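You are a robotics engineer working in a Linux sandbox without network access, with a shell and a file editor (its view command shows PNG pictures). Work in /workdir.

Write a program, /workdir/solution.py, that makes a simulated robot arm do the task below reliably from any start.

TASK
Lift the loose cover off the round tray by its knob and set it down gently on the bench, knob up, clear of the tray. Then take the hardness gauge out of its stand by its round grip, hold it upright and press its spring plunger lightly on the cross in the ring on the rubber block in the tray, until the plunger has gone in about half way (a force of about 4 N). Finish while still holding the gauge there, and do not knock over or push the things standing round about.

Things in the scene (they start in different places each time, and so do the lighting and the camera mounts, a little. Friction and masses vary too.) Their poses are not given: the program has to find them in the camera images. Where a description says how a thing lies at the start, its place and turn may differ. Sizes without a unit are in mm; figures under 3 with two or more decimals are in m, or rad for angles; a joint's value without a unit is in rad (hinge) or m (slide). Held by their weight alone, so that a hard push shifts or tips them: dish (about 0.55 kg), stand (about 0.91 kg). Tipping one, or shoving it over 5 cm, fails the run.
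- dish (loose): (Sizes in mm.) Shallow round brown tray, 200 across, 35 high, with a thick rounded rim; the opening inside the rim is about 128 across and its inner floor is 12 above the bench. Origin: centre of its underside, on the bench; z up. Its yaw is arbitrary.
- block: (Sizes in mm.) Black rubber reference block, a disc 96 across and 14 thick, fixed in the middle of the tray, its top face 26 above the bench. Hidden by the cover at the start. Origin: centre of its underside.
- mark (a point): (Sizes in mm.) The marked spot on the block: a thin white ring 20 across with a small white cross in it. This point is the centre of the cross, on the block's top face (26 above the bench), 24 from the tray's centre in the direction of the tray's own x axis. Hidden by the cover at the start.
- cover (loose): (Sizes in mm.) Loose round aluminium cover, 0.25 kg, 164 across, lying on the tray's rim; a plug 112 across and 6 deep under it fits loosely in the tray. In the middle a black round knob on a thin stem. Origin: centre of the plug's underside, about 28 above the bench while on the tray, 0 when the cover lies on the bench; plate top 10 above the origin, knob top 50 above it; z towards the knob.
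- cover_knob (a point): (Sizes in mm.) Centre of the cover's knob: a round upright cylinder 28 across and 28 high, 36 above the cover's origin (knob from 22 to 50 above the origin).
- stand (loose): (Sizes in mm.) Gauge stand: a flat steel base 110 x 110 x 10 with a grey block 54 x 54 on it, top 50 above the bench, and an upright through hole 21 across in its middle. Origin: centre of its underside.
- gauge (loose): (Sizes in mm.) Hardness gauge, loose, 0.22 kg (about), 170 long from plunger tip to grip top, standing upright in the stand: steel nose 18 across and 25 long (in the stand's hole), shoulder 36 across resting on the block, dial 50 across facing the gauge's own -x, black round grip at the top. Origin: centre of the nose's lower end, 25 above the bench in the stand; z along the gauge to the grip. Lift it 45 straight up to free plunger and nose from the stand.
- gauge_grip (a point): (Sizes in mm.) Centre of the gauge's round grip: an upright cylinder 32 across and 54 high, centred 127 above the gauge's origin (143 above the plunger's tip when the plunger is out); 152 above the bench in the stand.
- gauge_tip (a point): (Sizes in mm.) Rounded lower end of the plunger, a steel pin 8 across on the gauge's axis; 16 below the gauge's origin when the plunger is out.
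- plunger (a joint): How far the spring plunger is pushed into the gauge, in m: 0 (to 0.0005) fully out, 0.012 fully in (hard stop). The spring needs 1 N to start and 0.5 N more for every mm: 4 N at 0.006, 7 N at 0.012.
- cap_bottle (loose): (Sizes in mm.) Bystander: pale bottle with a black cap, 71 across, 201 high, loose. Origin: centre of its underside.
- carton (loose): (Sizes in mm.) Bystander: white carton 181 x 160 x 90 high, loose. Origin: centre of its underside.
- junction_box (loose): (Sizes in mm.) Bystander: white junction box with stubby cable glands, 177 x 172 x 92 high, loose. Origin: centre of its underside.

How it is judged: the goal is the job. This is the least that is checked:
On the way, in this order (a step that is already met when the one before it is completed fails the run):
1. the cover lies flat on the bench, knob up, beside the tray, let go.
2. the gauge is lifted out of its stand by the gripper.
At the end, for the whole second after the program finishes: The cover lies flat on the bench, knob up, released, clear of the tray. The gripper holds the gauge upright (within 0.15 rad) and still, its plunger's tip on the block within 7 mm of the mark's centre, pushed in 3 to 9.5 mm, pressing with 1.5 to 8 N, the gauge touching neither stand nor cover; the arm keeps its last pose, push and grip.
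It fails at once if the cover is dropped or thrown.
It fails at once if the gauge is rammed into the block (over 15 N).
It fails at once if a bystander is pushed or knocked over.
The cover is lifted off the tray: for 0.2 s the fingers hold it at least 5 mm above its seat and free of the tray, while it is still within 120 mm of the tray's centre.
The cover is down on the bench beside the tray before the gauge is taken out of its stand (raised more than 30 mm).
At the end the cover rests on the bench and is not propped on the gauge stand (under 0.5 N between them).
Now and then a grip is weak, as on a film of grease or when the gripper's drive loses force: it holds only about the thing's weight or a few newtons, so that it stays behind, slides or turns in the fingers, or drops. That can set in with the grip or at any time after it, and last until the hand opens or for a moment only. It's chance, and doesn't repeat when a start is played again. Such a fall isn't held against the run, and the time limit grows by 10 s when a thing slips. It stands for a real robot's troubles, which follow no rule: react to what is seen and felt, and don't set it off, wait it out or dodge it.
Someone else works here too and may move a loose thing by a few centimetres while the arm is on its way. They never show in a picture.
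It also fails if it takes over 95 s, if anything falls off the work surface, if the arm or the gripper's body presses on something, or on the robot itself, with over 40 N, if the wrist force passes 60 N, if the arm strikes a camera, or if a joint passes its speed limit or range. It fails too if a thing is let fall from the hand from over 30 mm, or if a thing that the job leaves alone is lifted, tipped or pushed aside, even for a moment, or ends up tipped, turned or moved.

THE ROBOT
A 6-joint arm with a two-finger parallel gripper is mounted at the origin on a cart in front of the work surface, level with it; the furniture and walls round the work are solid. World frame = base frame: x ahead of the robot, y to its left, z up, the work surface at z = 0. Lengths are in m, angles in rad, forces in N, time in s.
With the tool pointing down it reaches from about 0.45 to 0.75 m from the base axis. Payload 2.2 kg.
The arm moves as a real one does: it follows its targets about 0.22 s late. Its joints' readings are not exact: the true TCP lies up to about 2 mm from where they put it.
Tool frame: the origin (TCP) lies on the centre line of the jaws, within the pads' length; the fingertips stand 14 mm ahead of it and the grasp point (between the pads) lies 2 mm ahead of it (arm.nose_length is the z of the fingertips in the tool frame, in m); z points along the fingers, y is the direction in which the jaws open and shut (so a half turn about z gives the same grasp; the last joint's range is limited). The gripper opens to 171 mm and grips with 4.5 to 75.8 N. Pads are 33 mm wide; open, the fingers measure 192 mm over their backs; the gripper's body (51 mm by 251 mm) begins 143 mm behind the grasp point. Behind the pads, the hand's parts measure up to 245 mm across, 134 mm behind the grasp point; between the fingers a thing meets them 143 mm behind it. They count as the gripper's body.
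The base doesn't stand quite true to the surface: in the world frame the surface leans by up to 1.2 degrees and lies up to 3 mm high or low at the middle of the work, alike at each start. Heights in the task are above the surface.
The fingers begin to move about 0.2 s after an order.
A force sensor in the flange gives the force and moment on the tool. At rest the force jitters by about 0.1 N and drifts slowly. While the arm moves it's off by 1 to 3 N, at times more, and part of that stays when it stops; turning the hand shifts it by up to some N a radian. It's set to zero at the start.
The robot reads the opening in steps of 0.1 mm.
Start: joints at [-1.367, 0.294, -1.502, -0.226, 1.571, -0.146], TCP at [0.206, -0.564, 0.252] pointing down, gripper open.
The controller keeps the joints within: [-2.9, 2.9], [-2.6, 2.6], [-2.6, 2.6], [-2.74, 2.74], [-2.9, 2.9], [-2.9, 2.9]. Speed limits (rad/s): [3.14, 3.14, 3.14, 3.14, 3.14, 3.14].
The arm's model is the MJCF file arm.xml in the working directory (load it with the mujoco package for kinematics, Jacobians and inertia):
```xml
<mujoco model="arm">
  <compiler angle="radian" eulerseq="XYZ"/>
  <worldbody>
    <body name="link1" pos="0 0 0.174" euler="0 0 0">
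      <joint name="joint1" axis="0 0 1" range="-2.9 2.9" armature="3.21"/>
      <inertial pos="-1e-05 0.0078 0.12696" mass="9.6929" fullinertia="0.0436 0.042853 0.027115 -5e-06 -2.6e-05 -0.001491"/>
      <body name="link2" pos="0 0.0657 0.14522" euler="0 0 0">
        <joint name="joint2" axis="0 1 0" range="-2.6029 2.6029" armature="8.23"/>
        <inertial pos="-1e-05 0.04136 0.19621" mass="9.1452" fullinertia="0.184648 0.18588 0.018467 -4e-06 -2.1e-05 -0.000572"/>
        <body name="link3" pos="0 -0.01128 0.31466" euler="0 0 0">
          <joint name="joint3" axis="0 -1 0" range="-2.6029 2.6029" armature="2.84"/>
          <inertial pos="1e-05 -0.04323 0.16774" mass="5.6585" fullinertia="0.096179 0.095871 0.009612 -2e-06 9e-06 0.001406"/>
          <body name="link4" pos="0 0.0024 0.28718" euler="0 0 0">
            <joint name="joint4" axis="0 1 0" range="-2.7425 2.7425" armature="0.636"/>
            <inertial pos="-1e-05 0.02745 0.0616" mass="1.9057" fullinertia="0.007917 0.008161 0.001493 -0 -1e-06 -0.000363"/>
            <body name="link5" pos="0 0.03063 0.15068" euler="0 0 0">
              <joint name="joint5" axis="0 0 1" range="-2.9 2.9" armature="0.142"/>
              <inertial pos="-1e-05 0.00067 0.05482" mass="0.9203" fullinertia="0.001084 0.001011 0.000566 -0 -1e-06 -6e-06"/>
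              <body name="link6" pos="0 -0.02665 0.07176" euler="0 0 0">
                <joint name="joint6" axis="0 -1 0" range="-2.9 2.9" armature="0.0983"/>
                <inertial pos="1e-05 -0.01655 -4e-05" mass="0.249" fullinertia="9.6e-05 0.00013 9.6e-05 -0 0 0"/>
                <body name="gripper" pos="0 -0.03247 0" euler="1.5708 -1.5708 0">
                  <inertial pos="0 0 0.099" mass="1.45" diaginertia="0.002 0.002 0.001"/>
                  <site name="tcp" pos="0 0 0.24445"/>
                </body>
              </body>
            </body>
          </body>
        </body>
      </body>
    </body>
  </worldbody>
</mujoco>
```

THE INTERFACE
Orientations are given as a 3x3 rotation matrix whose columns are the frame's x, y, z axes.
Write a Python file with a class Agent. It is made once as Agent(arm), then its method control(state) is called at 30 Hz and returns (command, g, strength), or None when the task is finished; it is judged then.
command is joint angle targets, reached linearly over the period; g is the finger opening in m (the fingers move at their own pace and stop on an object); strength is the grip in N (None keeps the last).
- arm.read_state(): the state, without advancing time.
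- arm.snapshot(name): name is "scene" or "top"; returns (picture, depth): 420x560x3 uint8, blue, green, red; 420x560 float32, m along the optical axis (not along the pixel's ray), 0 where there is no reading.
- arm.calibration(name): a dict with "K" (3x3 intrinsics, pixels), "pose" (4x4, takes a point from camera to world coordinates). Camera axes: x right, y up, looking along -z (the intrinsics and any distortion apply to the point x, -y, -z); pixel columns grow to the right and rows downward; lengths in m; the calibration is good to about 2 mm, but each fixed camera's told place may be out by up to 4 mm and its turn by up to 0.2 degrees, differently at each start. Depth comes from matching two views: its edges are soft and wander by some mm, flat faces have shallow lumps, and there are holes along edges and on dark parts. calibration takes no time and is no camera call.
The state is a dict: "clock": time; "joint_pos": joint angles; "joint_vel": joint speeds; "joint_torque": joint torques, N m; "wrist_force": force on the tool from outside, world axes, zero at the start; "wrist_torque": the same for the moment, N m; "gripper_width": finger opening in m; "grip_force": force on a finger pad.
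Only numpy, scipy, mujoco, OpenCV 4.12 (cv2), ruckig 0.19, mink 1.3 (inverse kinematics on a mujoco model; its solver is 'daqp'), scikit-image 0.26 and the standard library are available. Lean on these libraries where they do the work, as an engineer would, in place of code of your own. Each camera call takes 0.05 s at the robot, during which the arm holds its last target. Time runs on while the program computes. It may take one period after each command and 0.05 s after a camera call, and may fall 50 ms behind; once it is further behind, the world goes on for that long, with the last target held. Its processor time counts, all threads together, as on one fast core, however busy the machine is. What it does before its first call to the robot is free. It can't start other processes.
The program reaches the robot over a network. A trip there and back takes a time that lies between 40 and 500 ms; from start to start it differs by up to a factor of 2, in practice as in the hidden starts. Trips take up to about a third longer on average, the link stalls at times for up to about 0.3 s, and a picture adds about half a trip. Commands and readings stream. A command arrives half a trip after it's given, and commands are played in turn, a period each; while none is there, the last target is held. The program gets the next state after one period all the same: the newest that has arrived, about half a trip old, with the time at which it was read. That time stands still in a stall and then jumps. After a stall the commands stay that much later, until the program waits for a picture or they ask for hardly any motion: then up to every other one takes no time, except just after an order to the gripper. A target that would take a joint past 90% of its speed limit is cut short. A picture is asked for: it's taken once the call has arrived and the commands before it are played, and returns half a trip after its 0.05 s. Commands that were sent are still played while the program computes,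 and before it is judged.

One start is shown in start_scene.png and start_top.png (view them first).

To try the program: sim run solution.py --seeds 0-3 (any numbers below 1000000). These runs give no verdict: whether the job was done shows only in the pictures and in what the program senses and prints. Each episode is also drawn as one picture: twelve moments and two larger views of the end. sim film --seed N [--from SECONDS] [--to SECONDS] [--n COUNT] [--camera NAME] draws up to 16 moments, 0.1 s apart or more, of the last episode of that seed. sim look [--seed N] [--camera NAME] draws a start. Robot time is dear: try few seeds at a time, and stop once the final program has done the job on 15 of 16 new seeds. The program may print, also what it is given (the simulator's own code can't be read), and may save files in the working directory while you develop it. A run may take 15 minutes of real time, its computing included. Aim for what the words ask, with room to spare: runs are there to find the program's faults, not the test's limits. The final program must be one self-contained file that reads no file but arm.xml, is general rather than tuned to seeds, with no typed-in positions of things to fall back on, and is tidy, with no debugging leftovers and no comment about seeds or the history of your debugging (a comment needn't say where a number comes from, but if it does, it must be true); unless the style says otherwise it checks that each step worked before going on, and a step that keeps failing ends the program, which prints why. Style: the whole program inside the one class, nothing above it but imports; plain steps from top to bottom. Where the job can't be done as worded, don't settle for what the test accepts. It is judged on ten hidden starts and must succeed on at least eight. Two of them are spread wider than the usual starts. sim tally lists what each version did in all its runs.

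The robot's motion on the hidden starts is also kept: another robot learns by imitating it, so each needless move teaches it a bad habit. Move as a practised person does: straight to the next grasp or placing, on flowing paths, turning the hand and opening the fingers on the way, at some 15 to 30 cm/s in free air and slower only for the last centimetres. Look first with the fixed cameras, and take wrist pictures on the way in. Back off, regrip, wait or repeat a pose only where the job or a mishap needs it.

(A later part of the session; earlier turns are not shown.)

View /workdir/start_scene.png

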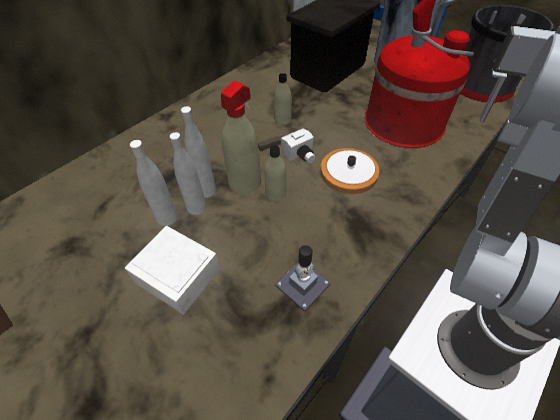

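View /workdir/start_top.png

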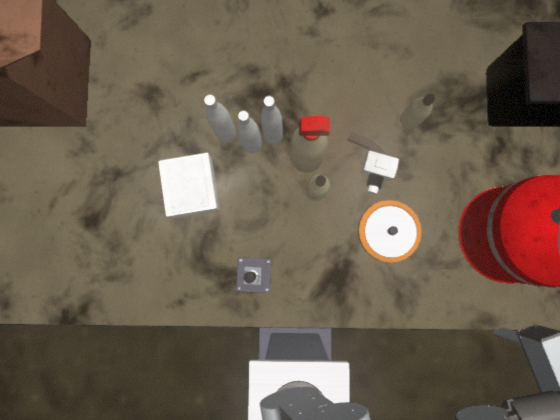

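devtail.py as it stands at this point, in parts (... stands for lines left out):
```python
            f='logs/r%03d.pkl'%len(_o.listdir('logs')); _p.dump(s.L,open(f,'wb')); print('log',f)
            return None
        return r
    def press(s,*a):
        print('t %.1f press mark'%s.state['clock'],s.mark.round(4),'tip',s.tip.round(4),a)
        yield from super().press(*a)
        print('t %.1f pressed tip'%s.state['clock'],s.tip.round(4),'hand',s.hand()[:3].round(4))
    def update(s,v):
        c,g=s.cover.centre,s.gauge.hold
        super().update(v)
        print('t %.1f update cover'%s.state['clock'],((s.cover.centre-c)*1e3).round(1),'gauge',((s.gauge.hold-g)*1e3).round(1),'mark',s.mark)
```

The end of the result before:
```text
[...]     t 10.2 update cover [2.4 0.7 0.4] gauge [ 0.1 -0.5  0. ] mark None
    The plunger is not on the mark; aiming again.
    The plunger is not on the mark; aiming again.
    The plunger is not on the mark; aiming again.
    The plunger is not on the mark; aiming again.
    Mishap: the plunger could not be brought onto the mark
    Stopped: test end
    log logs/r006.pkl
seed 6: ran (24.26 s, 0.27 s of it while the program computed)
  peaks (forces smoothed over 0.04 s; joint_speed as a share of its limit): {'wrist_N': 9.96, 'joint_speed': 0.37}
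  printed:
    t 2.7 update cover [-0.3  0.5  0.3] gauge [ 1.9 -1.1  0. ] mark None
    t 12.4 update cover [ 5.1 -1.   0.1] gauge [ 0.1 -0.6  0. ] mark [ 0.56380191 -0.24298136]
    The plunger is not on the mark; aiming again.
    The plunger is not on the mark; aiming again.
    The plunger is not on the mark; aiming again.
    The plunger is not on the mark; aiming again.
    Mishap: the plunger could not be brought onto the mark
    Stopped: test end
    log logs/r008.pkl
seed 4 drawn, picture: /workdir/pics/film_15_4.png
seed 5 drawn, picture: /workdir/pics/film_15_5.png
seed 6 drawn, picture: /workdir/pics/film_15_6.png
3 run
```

```bash
cd /workdir; python -c "
from lg import *
rows=[]
for k in (7,6,8):
  L,a=load(k);row=[]
  for n,(im,dep),st,i in L['pics'][-2:]:
    v=a.view(n,im,dep);p=np.r_[(a.tray+a.stand)/2,.03]
    u=np.linalg.solve(v.to_ray,p-v.eye);u=(u[:2]/u[2]).astype(int)
    b=np.s_[u[1]-70:u[1]+70,u[0]-100:u[0]+100] if n=='top' else np.s_[u[1]-70:u[1]+70,u[0]-80:u[0]+80]
    row.append(cv2.resize(im[b],None,fx=3.5,fy=3.5,interpolation=0))
    if n=='top':row.append(cv2.resize(cv2.applyColorMap(np.clip((np.nan_to_num(v.z[b],nan=-1)+.005)/.07*255,0,255).astype('u1'),cv2.COLORMAP_TURBO),None,fx=3.5,fy=3.5,interpolation=0))
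  rows.append(np.hstack(row))
cv2.imwrite('m0.png',np.vstack(rows))"
```

View /workdir/m0.png

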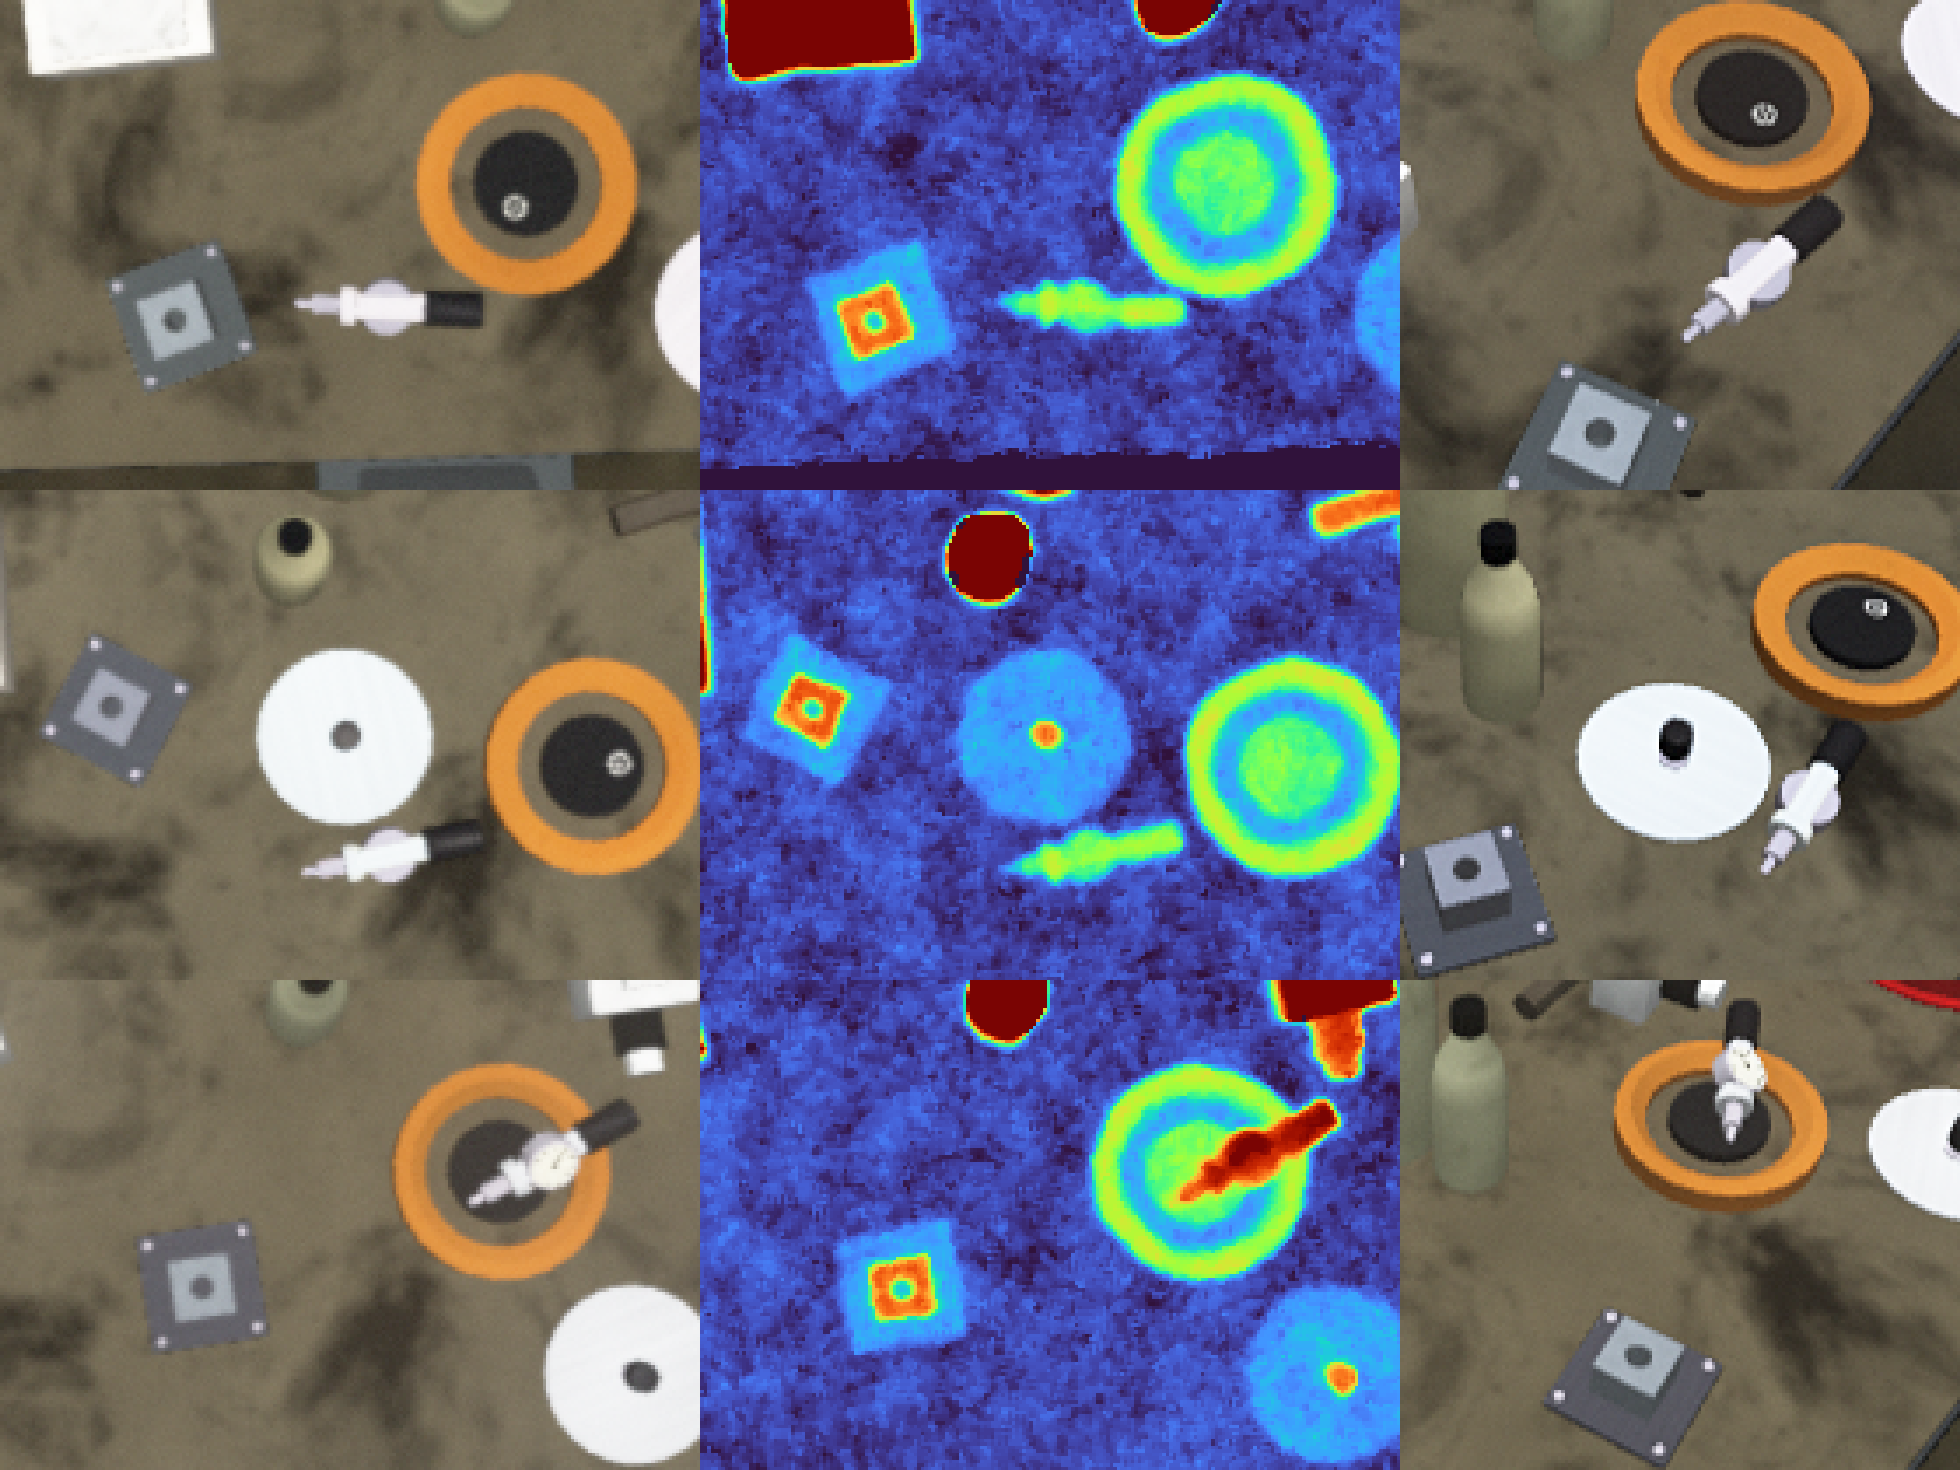

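```bash
cd /workdir; cat > solution.py <<'E'
from types import SimpleNamespace

import cv2
import mink
import mujoco
import numpy as np
import ruckig
from scipy import ndimage
from scipy.optimize import least_squares
from scipy.spatial.transform import Rotation
from skimage.measure import find_contours
from skimage.transform import hough_circle


class Agent:
    """Takes the cover off the tray, then presses the hardness gauge on the mark.

    Places are in the bench frame: the world frame tilted so that z is the
    height above the bench. A hand pose is (x, y, z, yaw, lean_x, lean_y): the
    grasp point, the heading of the jaw axis, and a rotation vector that leans
    the hand away from pointing straight down. Steps are generators that yield
    one command per control period.
    """

    class Mishap(Exception):
        """A step went wrong and left the hand empty; it can be tried again."""

    class Failure(Exception):
        """The job cannot go on."""

    DT = 1 / 30
    UP = np.array([0.0, 0.0, 1.0])
    TRIES = 4
    FAST, NEAR = 0.28, 0.15
    OPEN = 0.080

    # Sizes, and heights above the bench. A "hold" is where the grasp point goes.
    TRAY_RADIUS, BLOCK_RADIUS, BLOCK_TOP, MARK_OFFSET = 0.100, 0.048, 0.026, 0.024
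    COVER_RADIUS, PLATE_ON_BENCH, PLATE_ON_TRAY = 0.082, 0.010, 0.038
    KNOB_WIDTH, KNOB_HOLD_ABOVE_PLATE = 0.028, 0.022
    GRIP_WIDTH, GRIP_LENGTH, GRIP_TO_TIP = 0.032, 0.054, 0.143
    STAND_RADIUS, GRIP_IN_STAND = 0.078, 0.152
    PRESS_DEPTH, SPRING_START, SPRING_RATE = 0.006, 1.0, 500.0

    # The height map covers the arm's reach.
    CELL, MAP_CORNER, MAP_SHAPE = 0.005, np.array([0.0, -0.9]), (200, 360)

    def __init__(self, arm):
        cv2.setNumThreads(1)
        self.arm = arm
        self.model = mujoco.MjModel.from_xml_path("arm.xml")
        self.commanded, self.measured, self.trial = (mink.Configuration(self.model) for _ in range(3))
        self.task = mink.FrameTask("tcp", "site", 1.0, 0.5)
        self.cells = np.indices(self.MAP_SHAPE).transpose(1, 2, 0) * self.CELL + self.MAP_CORNER
        self.pose = np.zeros(6)
        self.opening, self.strength, self.held_width = self.OPEN, 20.0, 0.0
        self.cover = self.gauge = self.tray = self.mark = None
        self.felt = []
        self.steps = self.job()

    def control(self, state):
        self.state = state
        self.felt.append(state["wrist_force"][2])
        try:
            return next(self.steps, None)
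        except self.Failure as reason:
            print("Stopped:", reason)
            return None

    # ------------------------------------------------------------------ the job

    def job(self):
        self.survey()
        for retries_left in range(self.TRIES, -1, -1):
            try:
                if not self.cover_is_aside():
                    yield from self.grasp_cover()
                    yield from self.set_cover_down()
                if self.gauge.standing:
                    yield from self.grasp_gauge()
                else:
                    yield from self.grasp_fallen_gauge()
                yield from self.carry_gauge()
                yield from self.press_mark()
                return
            except self.Mishap as reason:
                if not retries_left:
                    raise self.Failure(f"too many mishaps; in the last, {reason}")
                print("Mishap:", reason)
            yield from self.take_stock()

    def survey(self):
        """Find the bench, make the two cameras agree, and see where things are."""
        self.cameras = {name: self.arm.calibration(name) for name in ("top", "scene")}
        shots = {name: self.arm.snapshot(name) for name in self.cameras}
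        planes = []
        for name, camera in self.cameras.items():
            points = self.view(name, *shots[name]).points[::3, ::3].reshape(-1, 3)
            in_reach = abs(np.hypot(*points.T[:2]) - 0.6) < 0.2
            planes.append(self.fit_plane(points[in_reach & (abs(points[:, 2]) < 0.03)]))
            camera["pose"] = np.linalg.inv(self.frame_on(*planes[-1])) @ camera["pose"]
        self.bench = self.frame_on(*np.mean(planes, axis=0))
        self.commanded.update(self.state["joint_pos"])
        self.pose = self.hand()
        self.lookout = self.pose.copy()

        covers = [self.find_cover(self.view(name, *shots[name])) for name in self.cameras]
        if not any(covers):
            raise self.Failure("the cover is not to be seen")
        middle = np.mean([cover.centre[:2] for cover in covers if cover], axis=0)
        for camera, cover in zip(self.cameras.values(), covers):
            if cover:
                camera["pose"][:2, 3] += middle - cover.centre[:2]
        self.tray = middle
        self.overview([self.view(name, *shots[name]) for name in self.cameras])

    def grasp_cover(self):
        """Come over the knob, check that it is still there, and grip it."""
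        for _ in range(self.TRIES):
            grasp = self.choose_pose(self.cover.hold, self.cover.normal)
            yield from self.move(*self.route(self.backed(grasp, 0.055)))
            self.update(self.look("scene"))
            if np.linalg.norm(self.cover.hold - grasp[:3]) < 0.012:
                break
        else:
            raise self.Failure("the cover does not stay in one place")
        grasp[:3] = self.cover.hold
        yield from self.reach_and_close([(grasp, self.NEAR)], 18.0)
        yield from self.check_hold(self.KNOB_WIDTH)

    def set_cover_down(self):
        """Carry the cover low to a free place, lower it until the bench bears it, and let go."""
        spot = self.choose_spot()
        down = self.choose_pose(np.r_[spot, self.PLATE_ON_BENCH + self.KNOB_HOLD_ABOVE_PLATE], self.UP)
        lifted, over = self.raised(self.pose, 0.04), self.raised(down, 0.06)
        self.forget(self.cover.centre[:2], self.COVER_RADIUS + 0.01)
        creep = (self.raised(down, -0.008), 0.005)
        legs = [(lifted, self.NEAR), *self.route(over, lifted, self.COVER_RADIUS + 0.015, 0.032),
                (self.raised(down, 0.005), 0.09), creep]

        def borne(force):
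            return np.linalg.norm(self.pose[:3] - down[:3]) < 0.04 and self.force() > np.median(self.felt[-45:]) + force

        for _ in range(self.TRIES):
            yield from self.move(*legs, stop=lambda: borne(3.0))
            self.pose[2] = max(self.pose[2], self.hand()[2] - 0.001)
            if self.pose[2] > down[2] + 0.003:
                # Touched early: either the knob has slid in the fingers, or it was only a jolt.
                yield from self.hold(0.45)
            if borne(2.0):
                break
            legs = [creep]
        else:
            raise self.Failure("the cover does not meet the bench")
        yield from self.release()
        self.cover = self.cover_at(np.r_[spot, self.PLATE_ON_BENCH], self.UP)
        self.heights[self.disc(spot, 0.02)] = 0.05

    def grasp_gauge(self):
        """Come over the gauge, check it, the cover and the mark in a picture, and grip it."""
        for _ in range(self.TRIES):
            grasp = self.choose_pose(self.gauge.grip - 0.005 * self.UP, self.UP)
            yield from self.move(*self.route(self.backed(grasp, 0.068)))
            self.update(self.look("scene"))
            if not self.cover_is_aside():
                raise self.Mishap("the cover does not lie flat and clear")
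            if np.linalg.norm(self.gauge.grip[:2] - grasp[:2]) < 0.012:
                break
        else:
            raise self.Failure("the gauge does not stay in one place")
        grasp[:2] = self.gauge.grip[:2]
        yield from self.reach_and_close([(grasp, self.NEAR)], 35.0)
        if self.mark is None:
            self.update_mark(self.look("top"))
        yield from self.check_hold(self.GRIP_WIDTH)

    def grasp_fallen_gauge(self):
        """Grip the lying gauge with the hand leaning towards its top, ready to be turned upright."""
        self.opening = 0.052
        grasp = self.choose_fallen_grasp()
        approach = self.route(self.raised(grasp, 0.10), radius=0.15, hanging=0.02)
        yield from self.reach_and_close([*approach, (self.raised(grasp, 0.03), self.NEAR), (grasp, 0.02)], 50.0)
        yield from self.check_hold(self.GRIP_WIDTH)

    def carry_gauge(self):
        """Lift the gauge straight up, clear of the stand, and bring it upright over the block."""
        to_tool = self.rotation(self.pose).T
        grip = to_tool @ (self.gauge.grip - self.pose[:3]) * [1, 0, 1]
        axis = to_tool @ self.gauge.axis
        self.load = SimpleNamespace(grip=grip, axis=axis, tip=grip - self.GRIP_TO_TIP * axis)
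        self.forget(self.gauge.grip[:2], 0.04)
        lifted, hover = self.pose.copy(), self.hover_pose()
        over = hover.copy()
        lifted[2], over[2] = self.GRIP_IN_STAND + 0.080, self.GRIP_IN_STAND + 0.065
        yield from self.move((lifted, self.NEAR), *self.route(over, lifted, 0.05, 0.138), (hover, 0.10))

    def press_mark(self):
        """Aim plunger at mark within one picture, so that camera errors cancel; press, and check."""
        for _ in range(self.TRIES):
            yield from self.hold(1.0, until=lambda: np.linalg.norm(self.hand()[:3] - self.pose[:3]) < 0.003)
            view, seen_from = self.look("scene"), self.hand()
            self.update_mark(view)
            if self.mark is not None:
                # A plunger that looks out of place may have slid down, and would touch early.
                as_expected = self.update_tip(view, seen_from) < 0.008
                yield from self.press(0.035 if as_expected else 0.012)
                # The touch has told the tip's height, which settles where the picture puts it.
                self.update_tip(view, seen_from)
                self.update_mark(self.look("scene"))
                axis = (self.load.grip - self.load.tip) / np.linalg.norm(self.load.grip - self.load.tip)
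                if (self.rotation(self.pose) @ axis)[2] < np.cos(0.08):
                    self.load.axis = axis
                elif self.mark is not None and np.linalg.norm(self.tip(self.hand())[:2] - self.mark) < 0.003:
                    return
            print("The gauge is not upright on the mark; aiming again.")
            hover = self.hover_pose()
            yield from self.move((np.r_[self.pose[:2], hover[2], self.pose[3:]], 0.10), (hover, self.NEAR))
        raise self.Failure("the gauge cannot be brought upright onto the mark")

    def press(self, speed):
        """Lower the plunger onto the mark until its spring is half compressed."""
        touch = self.pose + np.r_[np.r_[self.mark, self.BLOCK_TOP] - self.tip(self.pose), 0, 0, 0]
        legs = [(np.r_[touch[:2], self.pose[2:]], 0.10), (self.raised(touch, 0.008), speed),
                (self.raised(touch, -self.PRESS_DEPTH), 0.012)]
        trace = []

        def overloaded():
            trace.append((self.hand()[2], self.felt[-1]))
            return self.force() > np.median(self.felt[-45:]) + 4.5

        for _ in range(2 * self.TRIES):
            if not (yield from self.move(*legs, stop=overloaded)):
                self.pose[2] = self.hand()[2]
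            for command in self.hold(0.55):
                overloaded()
                yield command
            contact = self.contact_height(np.array(trace))
            error = self.hand()[2] - (contact - self.PRESS_DEPTH)
            if abs(error) < 0.0012:
                touch[2] = contact
                self.load.tip += self.rotation(touch).T @ self.UP * (self.BLOCK_TOP - self.tip(touch)[2])
                return
            legs = [(np.r_[touch[:2], self.pose[2] - error, touch[3:]], 0.012)]
        raise self.Failure("the plunger's force does not settle")

    def contact_height(self, trace):
        """The hand's height at first touch: the spring's law fitted to a (height, force) trace."""
        heights, forces = trace[trace[:, 0] < trace[-1, 0] + 0.02].T
        candidates = heights.min() + np.arange(0, 0.013, 0.0002)
        depths = candidates[:, None] - heights
        misfit = np.var(forces - (depths > 0) * (self.SPRING_START + self.SPRING_RATE * depths), axis=1)
        return candidates[misfit.argmin()]

    def take_stock(self):
        """After a mishap: open the hand and look, from out of the way if the lost thing is hidden."""
        lost_gauge = self.cover_is_aside()
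        yield from self.release()
        cover, gauge = self.update(self.look("scene"))
        if not (gauge if lost_gauge else cover):
            yield from self.move(*self.route(self.lookout, radius=0.12, hanging=0.04))
            self.overview([self.look(name) for name in self.cameras])

    # ----------------------------------------------------------------- planning

    def cover_is_aside(self):
        centre = self.cover.centre
        return (self.cover.flat and abs(centre[2] - self.PLATE_ON_BENCH) < 0.005
                and np.linalg.norm(centre[:2] - self.tray) > self.COVER_RADIUS + self.TRAY_RADIUS + 0.003
                and np.linalg.norm(centre[:2] - self.stand) > self.COVER_RADIUS + self.STAND_RADIUS)

    def choose_spot(self):
        """A free place for the cover, with a clear way there and little detour to the gauge."""
        here = self.cover.centre[:2]
        others = ~self.disc(here, self.COVER_RADIUS + 0.01)
        taken = ndimage.binary_opening(others & ~(abs(self.heights) < 0.008), np.ones((2, 2)))
        taken |= self.disc(self.stand, self.STAND_RADIUS) | self.disc(self.tray, self.TRAY_RADIUS)
        room = ndimage.distance_transform_edt(~taken) * self.CELL - self.COVER_RADIUS
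        reach = np.linalg.norm(self.cells, axis=2)
        usable = (reach > 0.45) & (reach < 0.72) & (room > 0.015)
        if not usable.any():
            raise self.Failure("there is no room for the cover on the bench")
        spots, room = self.cells[usable], room[usable]
        ways = here + np.linspace(0.3, 1, 6)[:, None, None] * (spots - here)
        gaps = ndimage.distance_transform_edt(~(others & (self.heights > 0.045))) * self.CELL - self.COVER_RADIUS
        gap = gaps[self.cell_of(ways)].min(axis=0)
        cost = (np.linalg.norm(spots - here, axis=1) + 0.6 * np.linalg.norm(spots - self.stand, axis=1)
                + 12 * np.maximum(0.04 - room, 0) + 8 * np.maximum(0.05 - gap, 0))
        return spots[cost.argmin()]

    def choose_pose(self, point, direction, tool_point=(0, 0, 0), tool_axis=(0, 0, -1)):
        """The hand pose that puts the tool point on the point and the tool axis along the direction.

        Its heading is chosen to need little turning, to keep clear of things,
        and to leave the scene camera its view between the fingers.
        """
        sight = self.cameras["scene"]["pose"][:2, 3] - point[:2]
        sight = np.r_[sight / np.linalg.norm(sight), 0]
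        options = []
        for turn in np.arange(-3.0, 3.1, 0.15):
            pose = np.r_[0, 0, 0, self.pose[3] + turn, 0, 0]
            pose[4:] = self.turn_between(self.rotation(pose) @ tool_axis, direction).as_rotvec()[:2]
            rotation = self.rotation(pose)
            pose[:3] = point - rotation @ tool_point
            hiding = (rotation[:, 1] @ sight) ** 2 + 4 * max(-rotation[:, 2] @ sight, 0)
            options.append((0.4 * abs(turn) + hiding + 60 * max(0.045 - self.clearance(pose), 0), pose))
        return self.best_reachable(options)

    def hover_pose(self):
        """Plunger above the mark, but a little beyond it, where it leaves the mark in view."""
        aim, beyond = (self.tray, self.MARK_OFFSET + 0.01) if self.mark is None else (self.mark, 0.008)
        away = aim - self.cameras["scene"]["pose"][:2, 3]
        point = np.r_[aim + beyond * away / np.linalg.norm(away), self.BLOCK_TOP]
        return self.raised(self.choose_pose(point, self.UP, self.load.tip, self.load.axis), 0.033)

    def choose_fallen_grasp(self):
        """The grasp across the lying gauge's grip whose fingers best miss what lies beside it."""
        axis = self.gauge.axis
        jaws = np.cross(self.UP, axis) / np.hypot(*axis[:2])
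        yaw = self.pose[3] + self.wrapped(np.arctan2(jaws[1], jaws[0]) - self.pose[3])
        backs = self.opening / 2 + np.array([0.002, 0.010])
        fingers = np.stack(np.meshgrid([-0.0165, 0, 0.0165], np.r_[backs, -backs], np.arange(0.012, -0.06, -0.008)), -1)
        options = []
        for lean in (0.8, 0.6, 0.4):
            for along in (-0.012, -0.006, 0, 0.006, 0.012):
                for aside in (-0.006, 0, 0.006):
                    pose = np.r_[self.gauge.grip + along * axis + aside * jaws, yaw, lean * jaws[:2]]
                    pose[2] = max(pose[2], 0.004 + 0.012 * np.cos(lean) + 0.0165 * np.sin(lean))
                    points = pose[:3] + fingers.reshape(-1, 3) @ self.rotation(pose).T
                    overlap = np.fmax(self.heights[self.cell_of(points[:, :2])] - points[:, 2], 0).sum()
                    cost = 30 * overlap + 20 * np.hypot(along, aside) - lean + 60 * max(0.02 - self.clearance(pose), 0)
                    for half_turns in (0, -np.sign(yaw - self.pose[3])):
                        turned = pose + [0, 0, 0, half_turns * np.pi, 0, 0]
                        options.append((cost + 0.05 * abs(turned[3] - self.pose[3]), turned))
        return self.best_reachable(options)

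    def best_reachable(self, options):
        """The cheapest (cost, pose) option that the joints can follow, with the wrist clear of things."""
        for _, pose in sorted(options, key=lambda option: option[0]):
            self.trial.update(self.commanded.q)
            via = pose.copy()
            via[2] = max(pose[2], 0.2)
            for step in (*np.linspace(self.pose, via, 8)[1:], pose):
                self.solve(self.trial, step)
            margin = self.model.jnt_range[:, 1] - abs(self.trial.q)
            if np.linalg.norm(self.task.compute_error(self.trial)) > 0.003 or margin.min() < 0.02:
                continue
            wrist = np.linspace(self.trial.data.xpos[4], self.trial.data.xpos[6], 4)
            if not any((self.heights[self.disc(point[:2], 0.08)] > point[2] - 0.09).any() for point in wrist):
                return pose
        raise self.Failure("the arm cannot reach the place")

    def clearance(self, pose):
        """Sideways gap between the gripper's body and anything tall enough to meet it."""
        rotation = self.rotation(pose)
        body = pose[:3] - 0.134 * rotation[:, 2]
        offsets = self.cells[self.heights > body[2] - 0.025] - body[:2]
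        along = abs(offsets @ rotation[:2, 1]) - 0.126
        across = abs(offsets @ [-rotation[1, 1], rotation[0, 1]]) - 0.026
        return np.maximum(along, across).min(initial=1.0)

    def route(self, goal, start=None, radius=0.095, hanging=0.012):
        """Legs to the goal: straight if hand and load are clear, else over what is in the way.

        Fingers and load lie within the radius and hang so far below the grasp point.
        """
        start = self.pose if start is None else start
        line = np.linspace(start, goal, 25)
        near = (self.heights > 0.02) & (self.distance_to_segment(self.cells, start[:2], goal[:2]) < 0.15)
        gaps = np.linalg.norm(self.cells[near] - line[:, None, :2], axis=2)
        tops = self.heights[near] + 0.02
        needed = np.maximum((gaps < radius) * (tops + hanging), (gaps < 0.15) * (tops - 0.134)).max(axis=1, initial=0)
        # Near the base the elbow folds too far unless the hand stays high.
        needed = np.maximum(needed, np.sqrt(np.maximum(0.21 ** 2 - (np.hypot(*line.T[:2]) - 0.235) ** 2, 0)))
        line[:, 2] = np.linspace(max(start[2], needed[0]), max(goal[2], needed[-1]), len(line))
        blocked = np.flatnonzero(needed > line[:, 2] + 0.002)
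        corners = [line[0], line[-1]]
        if len(blocked):
            crest = line[[blocked[0] - 1, blocked[-1] + 1]]
            crest[:, 2] = needed[blocked].max()
            corners[1:1] = crest
        kept = [goal]
        for corner in reversed(corners):
            if min(np.linalg.norm(corner - kept[0]), np.linalg.norm(corner - start)) > 0.01:
                kept.insert(0, corner)
        return [(pose, self.FAST) for pose in kept]

    # ------------------------------------------------------------------- motion

    def reach_and_close(self, legs, strength):
        """Go to the grasp at the end of the legs and set the fingers closing."""
        if not (yield from self.move(*legs, stop=lambda: self.force() > np.median(self.felt[-30:]) + 8)):
            self.pose = self.hand()
            if np.linalg.norm(self.pose[:3] - legs[-1][0][:3]) > 0.01:
                yield from self.move((self.raised(self.pose, 0.02), self.NEAR))
                raise self.Mishap("the fingers ran into something")
        self.opening, self.strength = 0.0, strength
        yield self.command()

    def check_hold(self, width):
        """Wait for the fingers to shut, and check that they press on a thing of this width."""
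        yield from self.hold(1.5, until=lambda: self.state["gripper_width"] < width + 0.002)
        yield from self.hold(0.3, until=lambda: self.state["grip_force"] > 0.8 * self.strength)
        yield from self.hold(0.07)
        if abs(self.state["gripper_width"] - width) > 0.004 or self.state["grip_force"] < 0.6 * self.strength:
            raise self.Mishap("the fingers have no firm hold")
        self.held_width = width

    def release(self):
        opened = min(self.state["gripper_width"] + 0.004, self.OPEN - 0.002)
        self.opening, self.held_width = self.OPEN, 0.0
        yield from self.hold(1.0, until=lambda: self.state["gripper_width"] > opened)

    def move(self, *legs, stop=None):
        """Run (pose, speed) legs, each setting off as the last one brakes. False if stopped."""
        origin = self.pose.copy()
        plan, last, end, braking = [], origin, 0.0, 0.0
        for goal, speed in legs:
            step = goal - last
            length = max(np.linalg.norm(step[:3]), 0.25 * np.linalg.norm(step[3:]))
            if length < 1e-4:
                continue
            limits, profile = ruckig.InputParameter(1), ruckig.Trajectory(1)
            limits.target_position = [length]
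            limits.max_velocity, limits.max_acceleration, limits.max_jerk = [speed], [0.9], [5.0]
            ruckig.Ruckig(1).calculate(limits, profile)
            ramp = min(profile.duration - length / speed, profile.duration / 2)
            begin = end - min(braking, ramp)
            plan.append((begin, profile, step / length))
            last, end, braking = goal, begin + profile.duration, ramp
        for t in np.arange(self.DT, end + self.DT, self.DT):
            if stop and stop():
                return False
            self.pose = origin + sum(direction * profile.at_time(np.clip(t - begin, 0, profile.duration))[0][0]
                                     for begin, profile, direction in plan)
            yield self.command()
        return True

    def hold(self, seconds, until=None):
        for _ in range(round(seconds / self.DT)):
            if until and until():
                return
            yield self.command()

    def command(self):
        """This period's order to the robot, provided that the fingers still hold their load."""
        if self.state["gripper_width"] < self.held_width - 0.007:
            raise self.Mishap("the load slipped out of the fingers")
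        self.solve(self.commanded, self.pose)
        return self.commanded.q, self.opening, self.strength

    def solve(self, joints, pose):
        """Move the joint configuration to the hand pose."""
        rotation = self.bench[:3, :3] @ self.rotation(pose)
        tcp = self.bench[:3, :3] @ pose[:3] + self.bench[:3, 3] - 0.002 * rotation[:, 2]
        self.task.set_target(mink.SE3.from_rotation_and_translation(mink.SO3.from_matrix(rotation), tcp))
        for _ in range(3):
            joints.integrate_inplace(mink.solve_ik(joints, [self.task], 1.0, "daqp", damping=1e-4), 1.0)

    def hand(self):
        """The hand pose that the joints report."""
        self.measured.update(self.state["joint_pos"])
        frame = np.linalg.inv(self.bench) @ self.measured.get_transform_frame_to_world("tcp", "site").as_matrix()
        lean = self.turn_between(self.UP, -frame[:3, 2])
        jaws = lean.inv().apply(frame[:3, 1])
        yaw = self.pose[3] + self.wrapped(np.arctan2(jaws[1], jaws[0]) - self.pose[3])
        return np.r_[frame[:3, 3] + 0.002 * frame[:3, 2], yaw, lean.as_rotvec()[:2]]

    def tip(self, pose):
        """Where the held gauge's tip is, plunger out, with the hand at this pose."""
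        return pose[:3] + self.rotation(pose) @ self.load.tip

    def force(self):
        """Upward force on the tool, lightly smoothed."""
        return np.mean(self.felt[-3:])

    # ------------------------------------------------- keeping track of the scene

    def overview(self, views):
        """Start afresh from views that the arm does not block, the top view first."""
        self.heights = np.full(self.MAP_SHAPE, np.nan, np.float32)
        self.gauge = None
        for view in views:
            self.update(view)
        for view in views:
            self.gauge = self.gauge or self.find_fallen_gauge(view)
        if not self.gauge:
            raise self.Failure("the gauge is not to be seen")

    def update(self, view):
        """Take in whatever the view shows; what it hides keeps its last known place."""
        self.map_heights(view)
        cover, gauge = self.find_cover(view), self.find_gauge(view)
        self.cover = cover or self.cover
        if gauge:
            self.gauge, self.stand = gauge, gauge.grip[:2]
        if cover and cover.flat and abs(cover.centre[2] - self.PLATE_ON_TRAY) < 0.004:
            self.tray = cover.centre[:2]
        else:
            self.update_mark(view)
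        return cover, gauge

    def update_mark(self, view):
        """Follow the tray by its block. A hidden mark is kept only if the block has not moved."""
        block = self.find_block(view)
        if block is not None:
            mark = self.find_mark(view, block)
            if mark is not None or np.linalg.norm(block - self.tray) > 0.005:
                self.tray, self.mark = block, mark

    def update_tip(self, view, pose):
        """Correct the held tip by a view taken at the pose. Returns the correction's size, inf if unseen."""
        expected = self.tip(pose)
        seen = self.find_tip(view, expected)
        if seen is None:
            return np.inf
        self.load.tip += self.rotation(pose).T @ (seen - expected)
        return np.linalg.norm(seen - expected)

    def map_heights(self, view):
        """Enter the view in the height map, leaving out the robot and smeared depth edges."""
        sharp = cv2.morphologyEx(view.depth, cv2.MORPH_GRADIENT, np.ones((3, 3))) < 0.04
        x, y = view.points[..., 0], view.points[..., 1]
        points = view.points[sharp & (view.z > -0.02) & (x > 0.18) & (x < 0.99) & (abs(y) < 0.89)]
        high = points[:, 2] > 0.05
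        points = np.vstack([points[~high], points[high][~self.on_robot(points[high])]])
        seen = np.full_like(self.heights, np.nan)
        np.fmax.at(seen, self.cell_of(points[:, :2]), points[:, 2])
        self.heights = np.where(seen < 0.008, seen, np.fmax(self.heights, seen))

    def on_robot(self, points):
        """Which points belong to the arm, whose hand may be anywhere between reading and command."""
        mine = np.zeros(len(points), bool)
        for pose in (self.hand(), self.pose):
            local = (points - pose[:3]) @ self.rotation(pose)
            mine |= (abs(local[:, 0]) < 0.06) & (abs(local[:, 1]) < 0.15) & (local[:, 2] < 0.03)
        joints = self.commanded.data.xpos
        for a, b in zip(joints[1:-1], joints[2:]):
            mine |= self.distance_to_segment(points, a, b) < 0.16
        return mine

    def forget(self, centre, radius):
        """Take a thing that is being carried off out of the height map, leaving what it stood on."""
        under = self.disc(centre, radius)
        self.heights[under] = np.minimum(self.heights[under], 0.04)

    def disc(self, centre, radius):
        return np.linalg.norm(self.cells - centre, axis=2) < radius

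    def cell_of(self, places):
        return tuple(np.moveaxis(np.rint((places - self.MAP_CORNER) / self.CELL).astype(int), -1, 0))

    # --------------------------------------------------- finding things in a view

    def look(self, name):
        return self.view(name, *self.arm.snapshot(name))

    def view(self, name, picture, depth):
        """A picture with the point in space that each pixel shows (NaN where depth is missing)."""
        K, pose = self.cameras[name]["K"], self.cameras[name]["pose"]
        to_ray = pose[:3, :3] @ np.diag([1, -1, -1]) @ np.linalg.inv(K)
        depth = cv2.medianBlur(depth, 3)
        rows, columns = np.indices(depth.shape, np.float32)
        points = cv2.transform(cv2.merge([columns * depth, rows * depth, depth]), np.c_[to_ray, pose[:3, 3]])
        points[depth == 0] = np.nan
        blue, green, red = cv2.split(picture.astype(np.float32))
        return SimpleNamespace(depth=depth, points=points, z=points[..., 2], eye=pose[:3, 3].copy(), to_ray=to_ray,
                               light=cv2.max(cv2.max(blue, green), red), white=cv2.min(cv2.min(blue, green), red),
                               steel=np.clip((2 * blue - red - 50) / 40, 0, 1))

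    def find_cover(self, view):
        """The cover's plate: a bright disc of the right size, low over the bench."""
        plate = (view.white > 140) & (view.z > 0.003) & (view.z < 0.075)
        best, best_share = None, 0.4
        for blob in self.blobs(cv2.erode(plate.astype(np.uint8), np.ones((5, 5))), 200):
            centre, normal = self.fit_plane(view.points[blob])
            if normal[2] < 0.85 or np.hypot(*centre[:2]) < 0.25:
                continue
            if normal[2] > np.cos(0.07):
                normal = self.UP
            centre, share = self.fit_plate(view, 0.7 * np.median(view.white[blob]), centre, normal)
            if share > best_share:
                best, best_share = self.cover_at(centre, normal), share
        return best

    def cover_at(self, centre, normal):
        return SimpleNamespace(centre=centre, normal=normal, flat=normal is self.UP,
                               hold=centre + self.KNOB_HOLD_ABOVE_PLATE * normal)

    def find_gauge(self, view):
        """The standing gauge: a dark grip of the right size above the stand's base."""
        dark = np.clip((130 - view.light) / 50, 0, 1) * ~(view.z < 0.10)
        low = view.points[::2, ::2][view.z[::2, ::2] < 0.03]
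        grip = (self.GRIP_IN_STAND - self.GRIP_LENGTH / 2, self.GRIP_IN_STAND + self.GRIP_LENGTH / 2, self.GRIP_WIDTH / 2)
        best, best_score = None, 0.45
        for blob in self.blobs((dark > 0.5) & (view.z > 0.12) & (view.z < 0.19), 12, 900):
            guess = np.median(view.points[blob][:, :2], axis=0)
            base = low[(abs(low[:, 0] - guess[0]) < 0.045) & (abs(low[:, 1] - guess[1]) < 0.045), 2]
            if np.hypot(*guess) > 0.85 or len(base) < 15 or not 0.006 < np.median(base) < 0.016:
                continue
            centre, score = self.match_post(view, dark, guess, [grip], 0.025)
            if score > best_score:
                best_score = score
                best = SimpleNamespace(standing=True, grip=np.r_[centre, self.GRIP_IN_STAND], axis=self.UP)
        return best

    def find_fallen_gauge(self, view):
        """The lying gauge: a steel body of the right length with a dark grip at its thick end."""
        raised = (view.z > 0.017) & (view.z < 0.10)
        dark = view.points[raised & (view.light < 95)]
        for blob in self.blobs(raised & (view.white > 130), 100):
            steel = view.points[blob]
            middle = steel.mean(axis=0)
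            axis = np.linalg.eigh(np.cov(steel.T))[1][:, 2]
            axis *= -np.sign(np.mean(((steel - middle) @ axis) ** 3))
            along = (steel - middle) @ axis
            if not 0.085 < np.ptp(along) < 0.135 or self.distance_to_segment(steel, middle - axis, middle + axis).max() > 0.045:
                continue
            grip = dark[np.linalg.norm(dark - middle - (along.max() + self.GRIP_LENGTH / 2) * axis, axis=1) < 0.035]
            if len(grip) < 50:
                continue
            top = np.percentile(grip[:, 2], 80)
            grip = np.r_[grip[grip[:, 2] > top - 0.014, :2].mean(axis=0), top - self.GRIP_WIDTH / 2]
            nose = steel[abs(along - along.max() + 0.087) < 0.010]
            if len(nose):
                axis = grip - np.r_[nose[:, :2].mean(axis=0), np.percentile(nose[:, 2], 80) - 0.009]
                return SimpleNamespace(standing=False, grip=grip, axis=axis / np.linalg.norm(axis))
        return None

    def find_block(self, view):
        """Centre of the black block, looked for round the tray's last known place."""
        black = np.clip((95 - view.light) / 30, 0, 1) * ~(abs(view.z - self.BLOCK_TOP) > 0.02)
        centre, score = self.match_post(view, black, self.tray, [(0.012, self.BLOCK_TOP, self.BLOCK_RADIUS)], 0.07)
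        return centre if score > 0.5 else None

    def find_mark(self, view, block):
        """Centre of the white ring, if it shows with nothing but black round it."""
        step, half = 0.001, 45
        flat = self.rectify(view, view.white, np.r_[block, self.BLOCK_TOP], np.eye(3)[:, :2], step, half)
        offsets = (np.indices(flat.shape).transpose(1, 2, 0) - half) * step
        radii = np.linalg.norm(offsets, axis=2)
        white = np.clip((flat - np.median(flat[radii < 0.04]) - 25) / 60, 0, 1)
        inside, border = radii < 0.011, (radii > 0.014) & (radii < 0.018)
        scores = cv2.filter2D(white, -1, inside / inside.sum() - border / border.sum())
        scores[abs(radii - self.MARK_OFFSET) > 0.005] = 0
        gaps = np.linalg.norm(offsets - offsets.reshape(-1, 2)[scores.argmax()], axis=2)
        if scores.max() < 0.45 or white[(gaps > 0.015) & (gaps < 0.018)].mean() > 0.05:
            return None
        return block + np.average(offsets[gaps < 0.015], axis=0, weights=white[gaps < 0.015])

    def find_tip(self, view, guess):
        """The tip at the guessed height, from the outline of plunger, nose and shoulder."""
        parts = np.array([(0.004, 0.016, 0.004), (0.016, 0.041, 0.009), (0.041, 0.047, 0.018)])
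        parts[:, :2] += guess[2]
        centre, score = self.match_post(view, view.steel, guess[:2], parts, 0.035, open_top=True)
        return np.r_[centre, guess[2]] if score > 0.45 else None

    def match_post(self, view, shade, guess, parts, search, open_top=False):
        """Where an upright post of (bottom, top, radius) cylinders shows best in the shade, and how well."""
        step, half, level = 0.001, 70, np.mean(np.array(parts)[:, :2])
        grid = (np.indices((2 * half + 1,) * 2).transpose(1, 2, 0) - half) * step
        away = guess - view.eye[:2]
        outside = np.full(grid.shape[:2], np.inf)
        for bottom, top, radius in parts:
            scales = (view.eye[2] - level) / (view.eye[2] - np.array([bottom, top]))
            ends = np.outer(scales - 1, away)
            outside = np.minimum(outside, self.distance_to_segment(grid, *ends) - radius * scales.mean())
        counted = (grid - ends[1]) @ away < 0 if open_top else True
        inside, border = counted & (outside < 0), counted & (outside > 0) & (outside < 0.006)
        template = (inside / inside.sum() - border / border.sum()).astype(np.float32)
        margin = round(search / step)
        flat = self.rectify(view, shade, np.r_[guess, level], np.eye(3)[:, :2], step, half + margin)
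        scores = cv2.matchTemplate(flat, template, cv2.TM_CCORR)
        return guess + (np.array(np.unravel_index(scores.argmax(), scores.shape)) - margin) * step, scores.max()

    def fit_plate(self, view, threshold, guess, normal):
        """Centre of the cover's outline in the plane through the guess, and the share of it that shows."""
        step, half = 0.002, 76
        radius = self.COVER_RADIUS / step
        axes = self.turn_between(self.UP, normal).as_matrix()[:, :2]
        flat = self.rectify(view, view.white, guess, axes, step, half)
        edge = np.vstack([np.empty((0, 2)), *find_contours(flat, threshold)])
        marks = np.zeros(flat.shape, bool)
        marks[tuple(np.rint(edge).astype(int).T)] = True
        votes = ndimage.gaussian_filter(hough_circle(marks, round(radius))[0], 1)
        centre = np.array(np.unravel_index(votes.argmax(), votes.shape), float)
        edge = edge[abs(np.linalg.norm(edge - centre, axis=1) - radius) < 2.5]
        if len(edge) < 10:
            return guess, 0.0
        fit = least_squares(lambda c: np.linalg.norm(edge - c, axis=1) - radius, centre, loss="cauchy", f_scale=0.7)
        angles = np.arctan2(*(edge[abs(fit.fun) < 1.2] - fit.x).T)
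        share = np.mean(np.histogram(angles, 60, (-np.pi, np.pi))[0] > 1)
        return guess + axes @ (fit.x - half) * step, share

    @staticmethod
    def blobs(mask, smallest, largest=np.inf):
        """The (rows, columns) of each connected patch whose pixel count lies in the range."""
        _, labels, stats, _ = cv2.connectedComponentsWithStats(mask.astype(np.uint8))
        for label, (left, top, width, height, area) in enumerate(stats[1:], 1):
            if smallest < area < largest:
                rows, columns = np.nonzero(labels[top:top + height, left:left + width] == label)
                yield rows + top, columns + left

    @staticmethod
    def rectify(view, shade, centre, axes, step, half):
        """The picture laid on a plane: entry [i, j] shows centre + axes @ ([i, j] - half) * step."""
        corner = centre - axes.sum(axis=1) * half * step
        warp = np.linalg.inv(view.to_ray) @ np.c_[axes[:, ::-1] * step, corner - view.eye]
        return cv2.warpPerspective(shade, warp, (2 * half + 1,) * 2, flags=cv2.INTER_LINEAR | cv2.WARP_INVERSE_MAP)

    # ----------------------------------------------------------------- geometry

    @staticmethod
    def rotation(pose):
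        """The tool's axes at a hand pose."""
        c, s = np.cos(pose[3]), np.sin(pose[3])
        return Rotation.from_rotvec([*pose[4:], 0]).as_matrix() @ [[-s, c, 0], [c, s, 0], [0, 0, -1]]

    @staticmethod
    def raised(pose, height):
        return pose + [0, 0, height, 0, 0, 0]

    def backed(self, pose, distance):
        """The pose drawn back along the fingers."""
        return pose - np.r_[distance * self.rotation(pose)[:, 2], 0, 0, 0]

    def frame_on(self, centre, normal):
        """The world frame, tilted about the centre and lifted so that z = 0 is the plane."""
        frame = np.eye(4)
        frame[:3, :3] = self.turn_between(self.UP, normal).as_matrix()
        frame[:3, 3] = centre - frame[:3, :2] @ centre[:2]
        return frame

    @staticmethod
    def fit_plane(points):
        """Centre and upward normal of the plane that most of the points lie in."""
        points = kept = points.astype(float)
        for _ in range(4):
            centre = kept.mean(axis=0)
            normal = np.linalg.eigh(np.cov(kept.T))[1][:, 0]
            gaps = abs((points - centre) @ normal)
            kept = points[gaps <= 3 * np.median(gaps)]
        return centre, normal * np.sign(normal[2])

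    @staticmethod
    def turn_between(source, target):
        """The shortest rotation that takes one direction to the other."""
        return Rotation.align_vectors([target], [source])[0]

    @staticmethod
    def wrapped(angle):
        return (angle + np.pi) % (2 * np.pi) - np.pi

    @staticmethod
    def distance_to_segment(points, a, b):
        share = np.clip((points - a) @ (b - a) / max((b - a) @ (b - a), 1e-12), 0, 1)
        return np.linalg.norm(points - a - share[..., None] * (b - a), axis=-1)
E
python - <<'E'
s=open('devtail.py').read()
s=s[:s.index('    def press(')]+'''    def press(s,*a):
        print('t %.1f press mark'%s.state['clock'],s.mark.round(4),'tip',(s.tip(s.pose)-s.pose[:3]).round(4),a)
        yield from super().press(*a)
        print('t %.1f pressed tip'%s.state['clock'],(s.tip(s.pose)-s.pose[:3]).round(4),'hand',s.hand().round(4))
    def update(s,v):
        c,g=s.cover,s.gauge
        r=super().update(v)
        if c and g and s.state['clock']>1: print('t %.1f update cover'%s.state['clock'],r[0] and ((s.cover.centre-c.centre)*1e3).round(1),'gauge',r[1] and ((s.gauge.grip-g.grip)*1e3).round(1),'mark',s.mark is not None)
        return r
'''
open('devtail.py','w').write(s)
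E
cat > fake.py <<'E'
from off import *
import lg
for k in range(6):
    a,d=load(k);t=time.time();a.survey();t1=time.time();g=a.choose_pose(a.cover.hold,a.UP);print(k,a.cover.centre,a.gauge.grip,g,t1-t,time.time()-t1)
for k in (7,6,8):
    L,a=lg.load(k);a.state=L['rows'][-1][0];a.commanded.update(a.state['joint_pos']);a.pose=a.hand()
    V=[a.view(n,*p) for n,p,_,_ in L['pics'][-2:]]
    for v in V: print(k,a.find_fallen_gauge(v),a.find_gauge(v))
    a.overview(V);a.opening=.052;t=time.time();g=a.choose_fallen_grasp();print('  grasp',g,a.trial.q,time.time()-t,a.mark)
    a.commanded.update(a.trial.q);a.pose=g;next(a.carry_gauge(),0) if not setattr(a,'held_width',0) else 0
    t=time.time();print('  hover',a.hover_pose(),a.trial.q,a.load,time.time()-t)
E
python fake.py
```

```text
0 [0.4842 0.1052 0.0373] [ 0.5108 -0.1812  0.152 ] [ 0.4842  0.1052  0.0593 -2.6417  0.      0.    ] 0.23900508880615234 0.03467226028442383
1 [0.4969 0.1854 0.0373] [ 0.4958 -0.1949  0.152 ] [ 0.4969  0.1854  0.0593 -2.6418  0.      0.    ] 0.19134187698364258 0.03389453887939453
2 [ 0.4976 -0.0543  0.0373] [0.3906 0.258  0.152 ] [ 0.4976 -0.0543  0.0593 -2.3418  0.      0.    ] 0.19315528869628906 0.03332042694091797
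3 [ 0.5078 -0.2456  0.0362] [0.5675 0.1959 0.152 ] [ 0.5078 -0.2456  0.0582 -2.7917  0.      0.    ] 0.19985246658325195 0.03413105010986328
4 [ 0.5723 -0.2229  0.0374] [0.4626 0.0477 0.152 ] [ 0.5723 -0.2229  0.0594 -2.7919  0.      0.    ] 0.20096349716186523 0.03559136390686035
5 [ 0.4978 -0.2115  0.0376] [0.3619 0.2789 0.152 ] [ 0.4978 -0.2115  0.0596 -2.7918  0.      0.    ] 0.25505518913269043 0.03301596641540527
7 namespace(standing=False, grip=array([0.3866, 0.0121, 0.0159], dtype=float32), axis=array([-0.087 , -0.9962, -0.0099], dtype=float32)) None
7 namespace(standing=False, grip=array([0.3874, 0.0127, 0.0152], dtype=float32), axis=array([-0.0754, -0.9969, -0.0221], dtype=float32)) None
  grasp [ 0.3817  0.0245  0.0242 -3.2287  0.797  -0.0696] [-0.7133  0.3423 -2.4049 -0.6135  2.2029  0.7577] 0.04467201232910156 [ 0.4784 -0.0474]
  hover [ 0.4895 -0.0511  0.1899 -4.2787 -0.3281  0.7085] [-0.0814  0.7988 -0.8458  0.6367  1.2318  2.7455] namespace(grip=array([ 0.0143, -0.    , -0.0028]), axis=array([ 0.7038, -0.    , -0.7104]), tip=array([-0.0863,  0.    ,  0.0988])) 0.12318658828735352
6 namespace(standing=False, grip=array([ 0.4392, -0.1166,  0.0137], dtype=float32), axis=array([ 0.1746, -0.9842, -0.0298], dtype=float32)) None
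6 namespace(standing=False, grip=array([ 0.4381, -0.1145,  0.0149], dtype=float32), axis=array([ 0.1873, -0.9821, -0.0179], dtype=float32)) None
  grasp [ 0.4392 -0.1166  0.0242 -2.9661  0.7877  0.1397] [-0.7644  0.6727 -1.6306 -0.0206  2.0179  0.4612] 0.06607270240783691 [ 0.5084 -0.2718]
  hover [ 0.5072 -0.2888  0.2017 -0.4161  0.7323 -0.3236] [-1.0052  0.614  -1.285   0.2125  2.2185 -2.3417] namespace(grip=array([0.0075, 0.    , 0.0073]), axis=array([ 0.7178,  0.    , -0.6963]), tip=array([-0.0951, -0.    ,  0.1069])) 0.2970619201660156
8 None None
8 namespace(standing=False, grip=array([ 0.6132, -0.3119,  0.049 ], dtype=float32), axis=array([ 0.5057, -0.8599,  0.0695], dtype=float32)) None
  grasp [ 0.6132 -0.3119  0.049  -2.6099  0.3448  0.2028] [-0.6692  1.6161  0.4106  0.753   1.7272  0.3369] 0.2851295471191406 None
  hover [ 0.5894 -0.256   0.202  -0.6599  0.87   -0.6752] [-0.9844  2.0124  1.4151  1.5609  2.5878 -2.2222] namespace(grip=array([0., 0., 0.]), axis=array([ 0.8918,  0.    , -0.4525]), tip=array([-0.1275, -0.    ,  0.0647])) 0.1696796417236328
```

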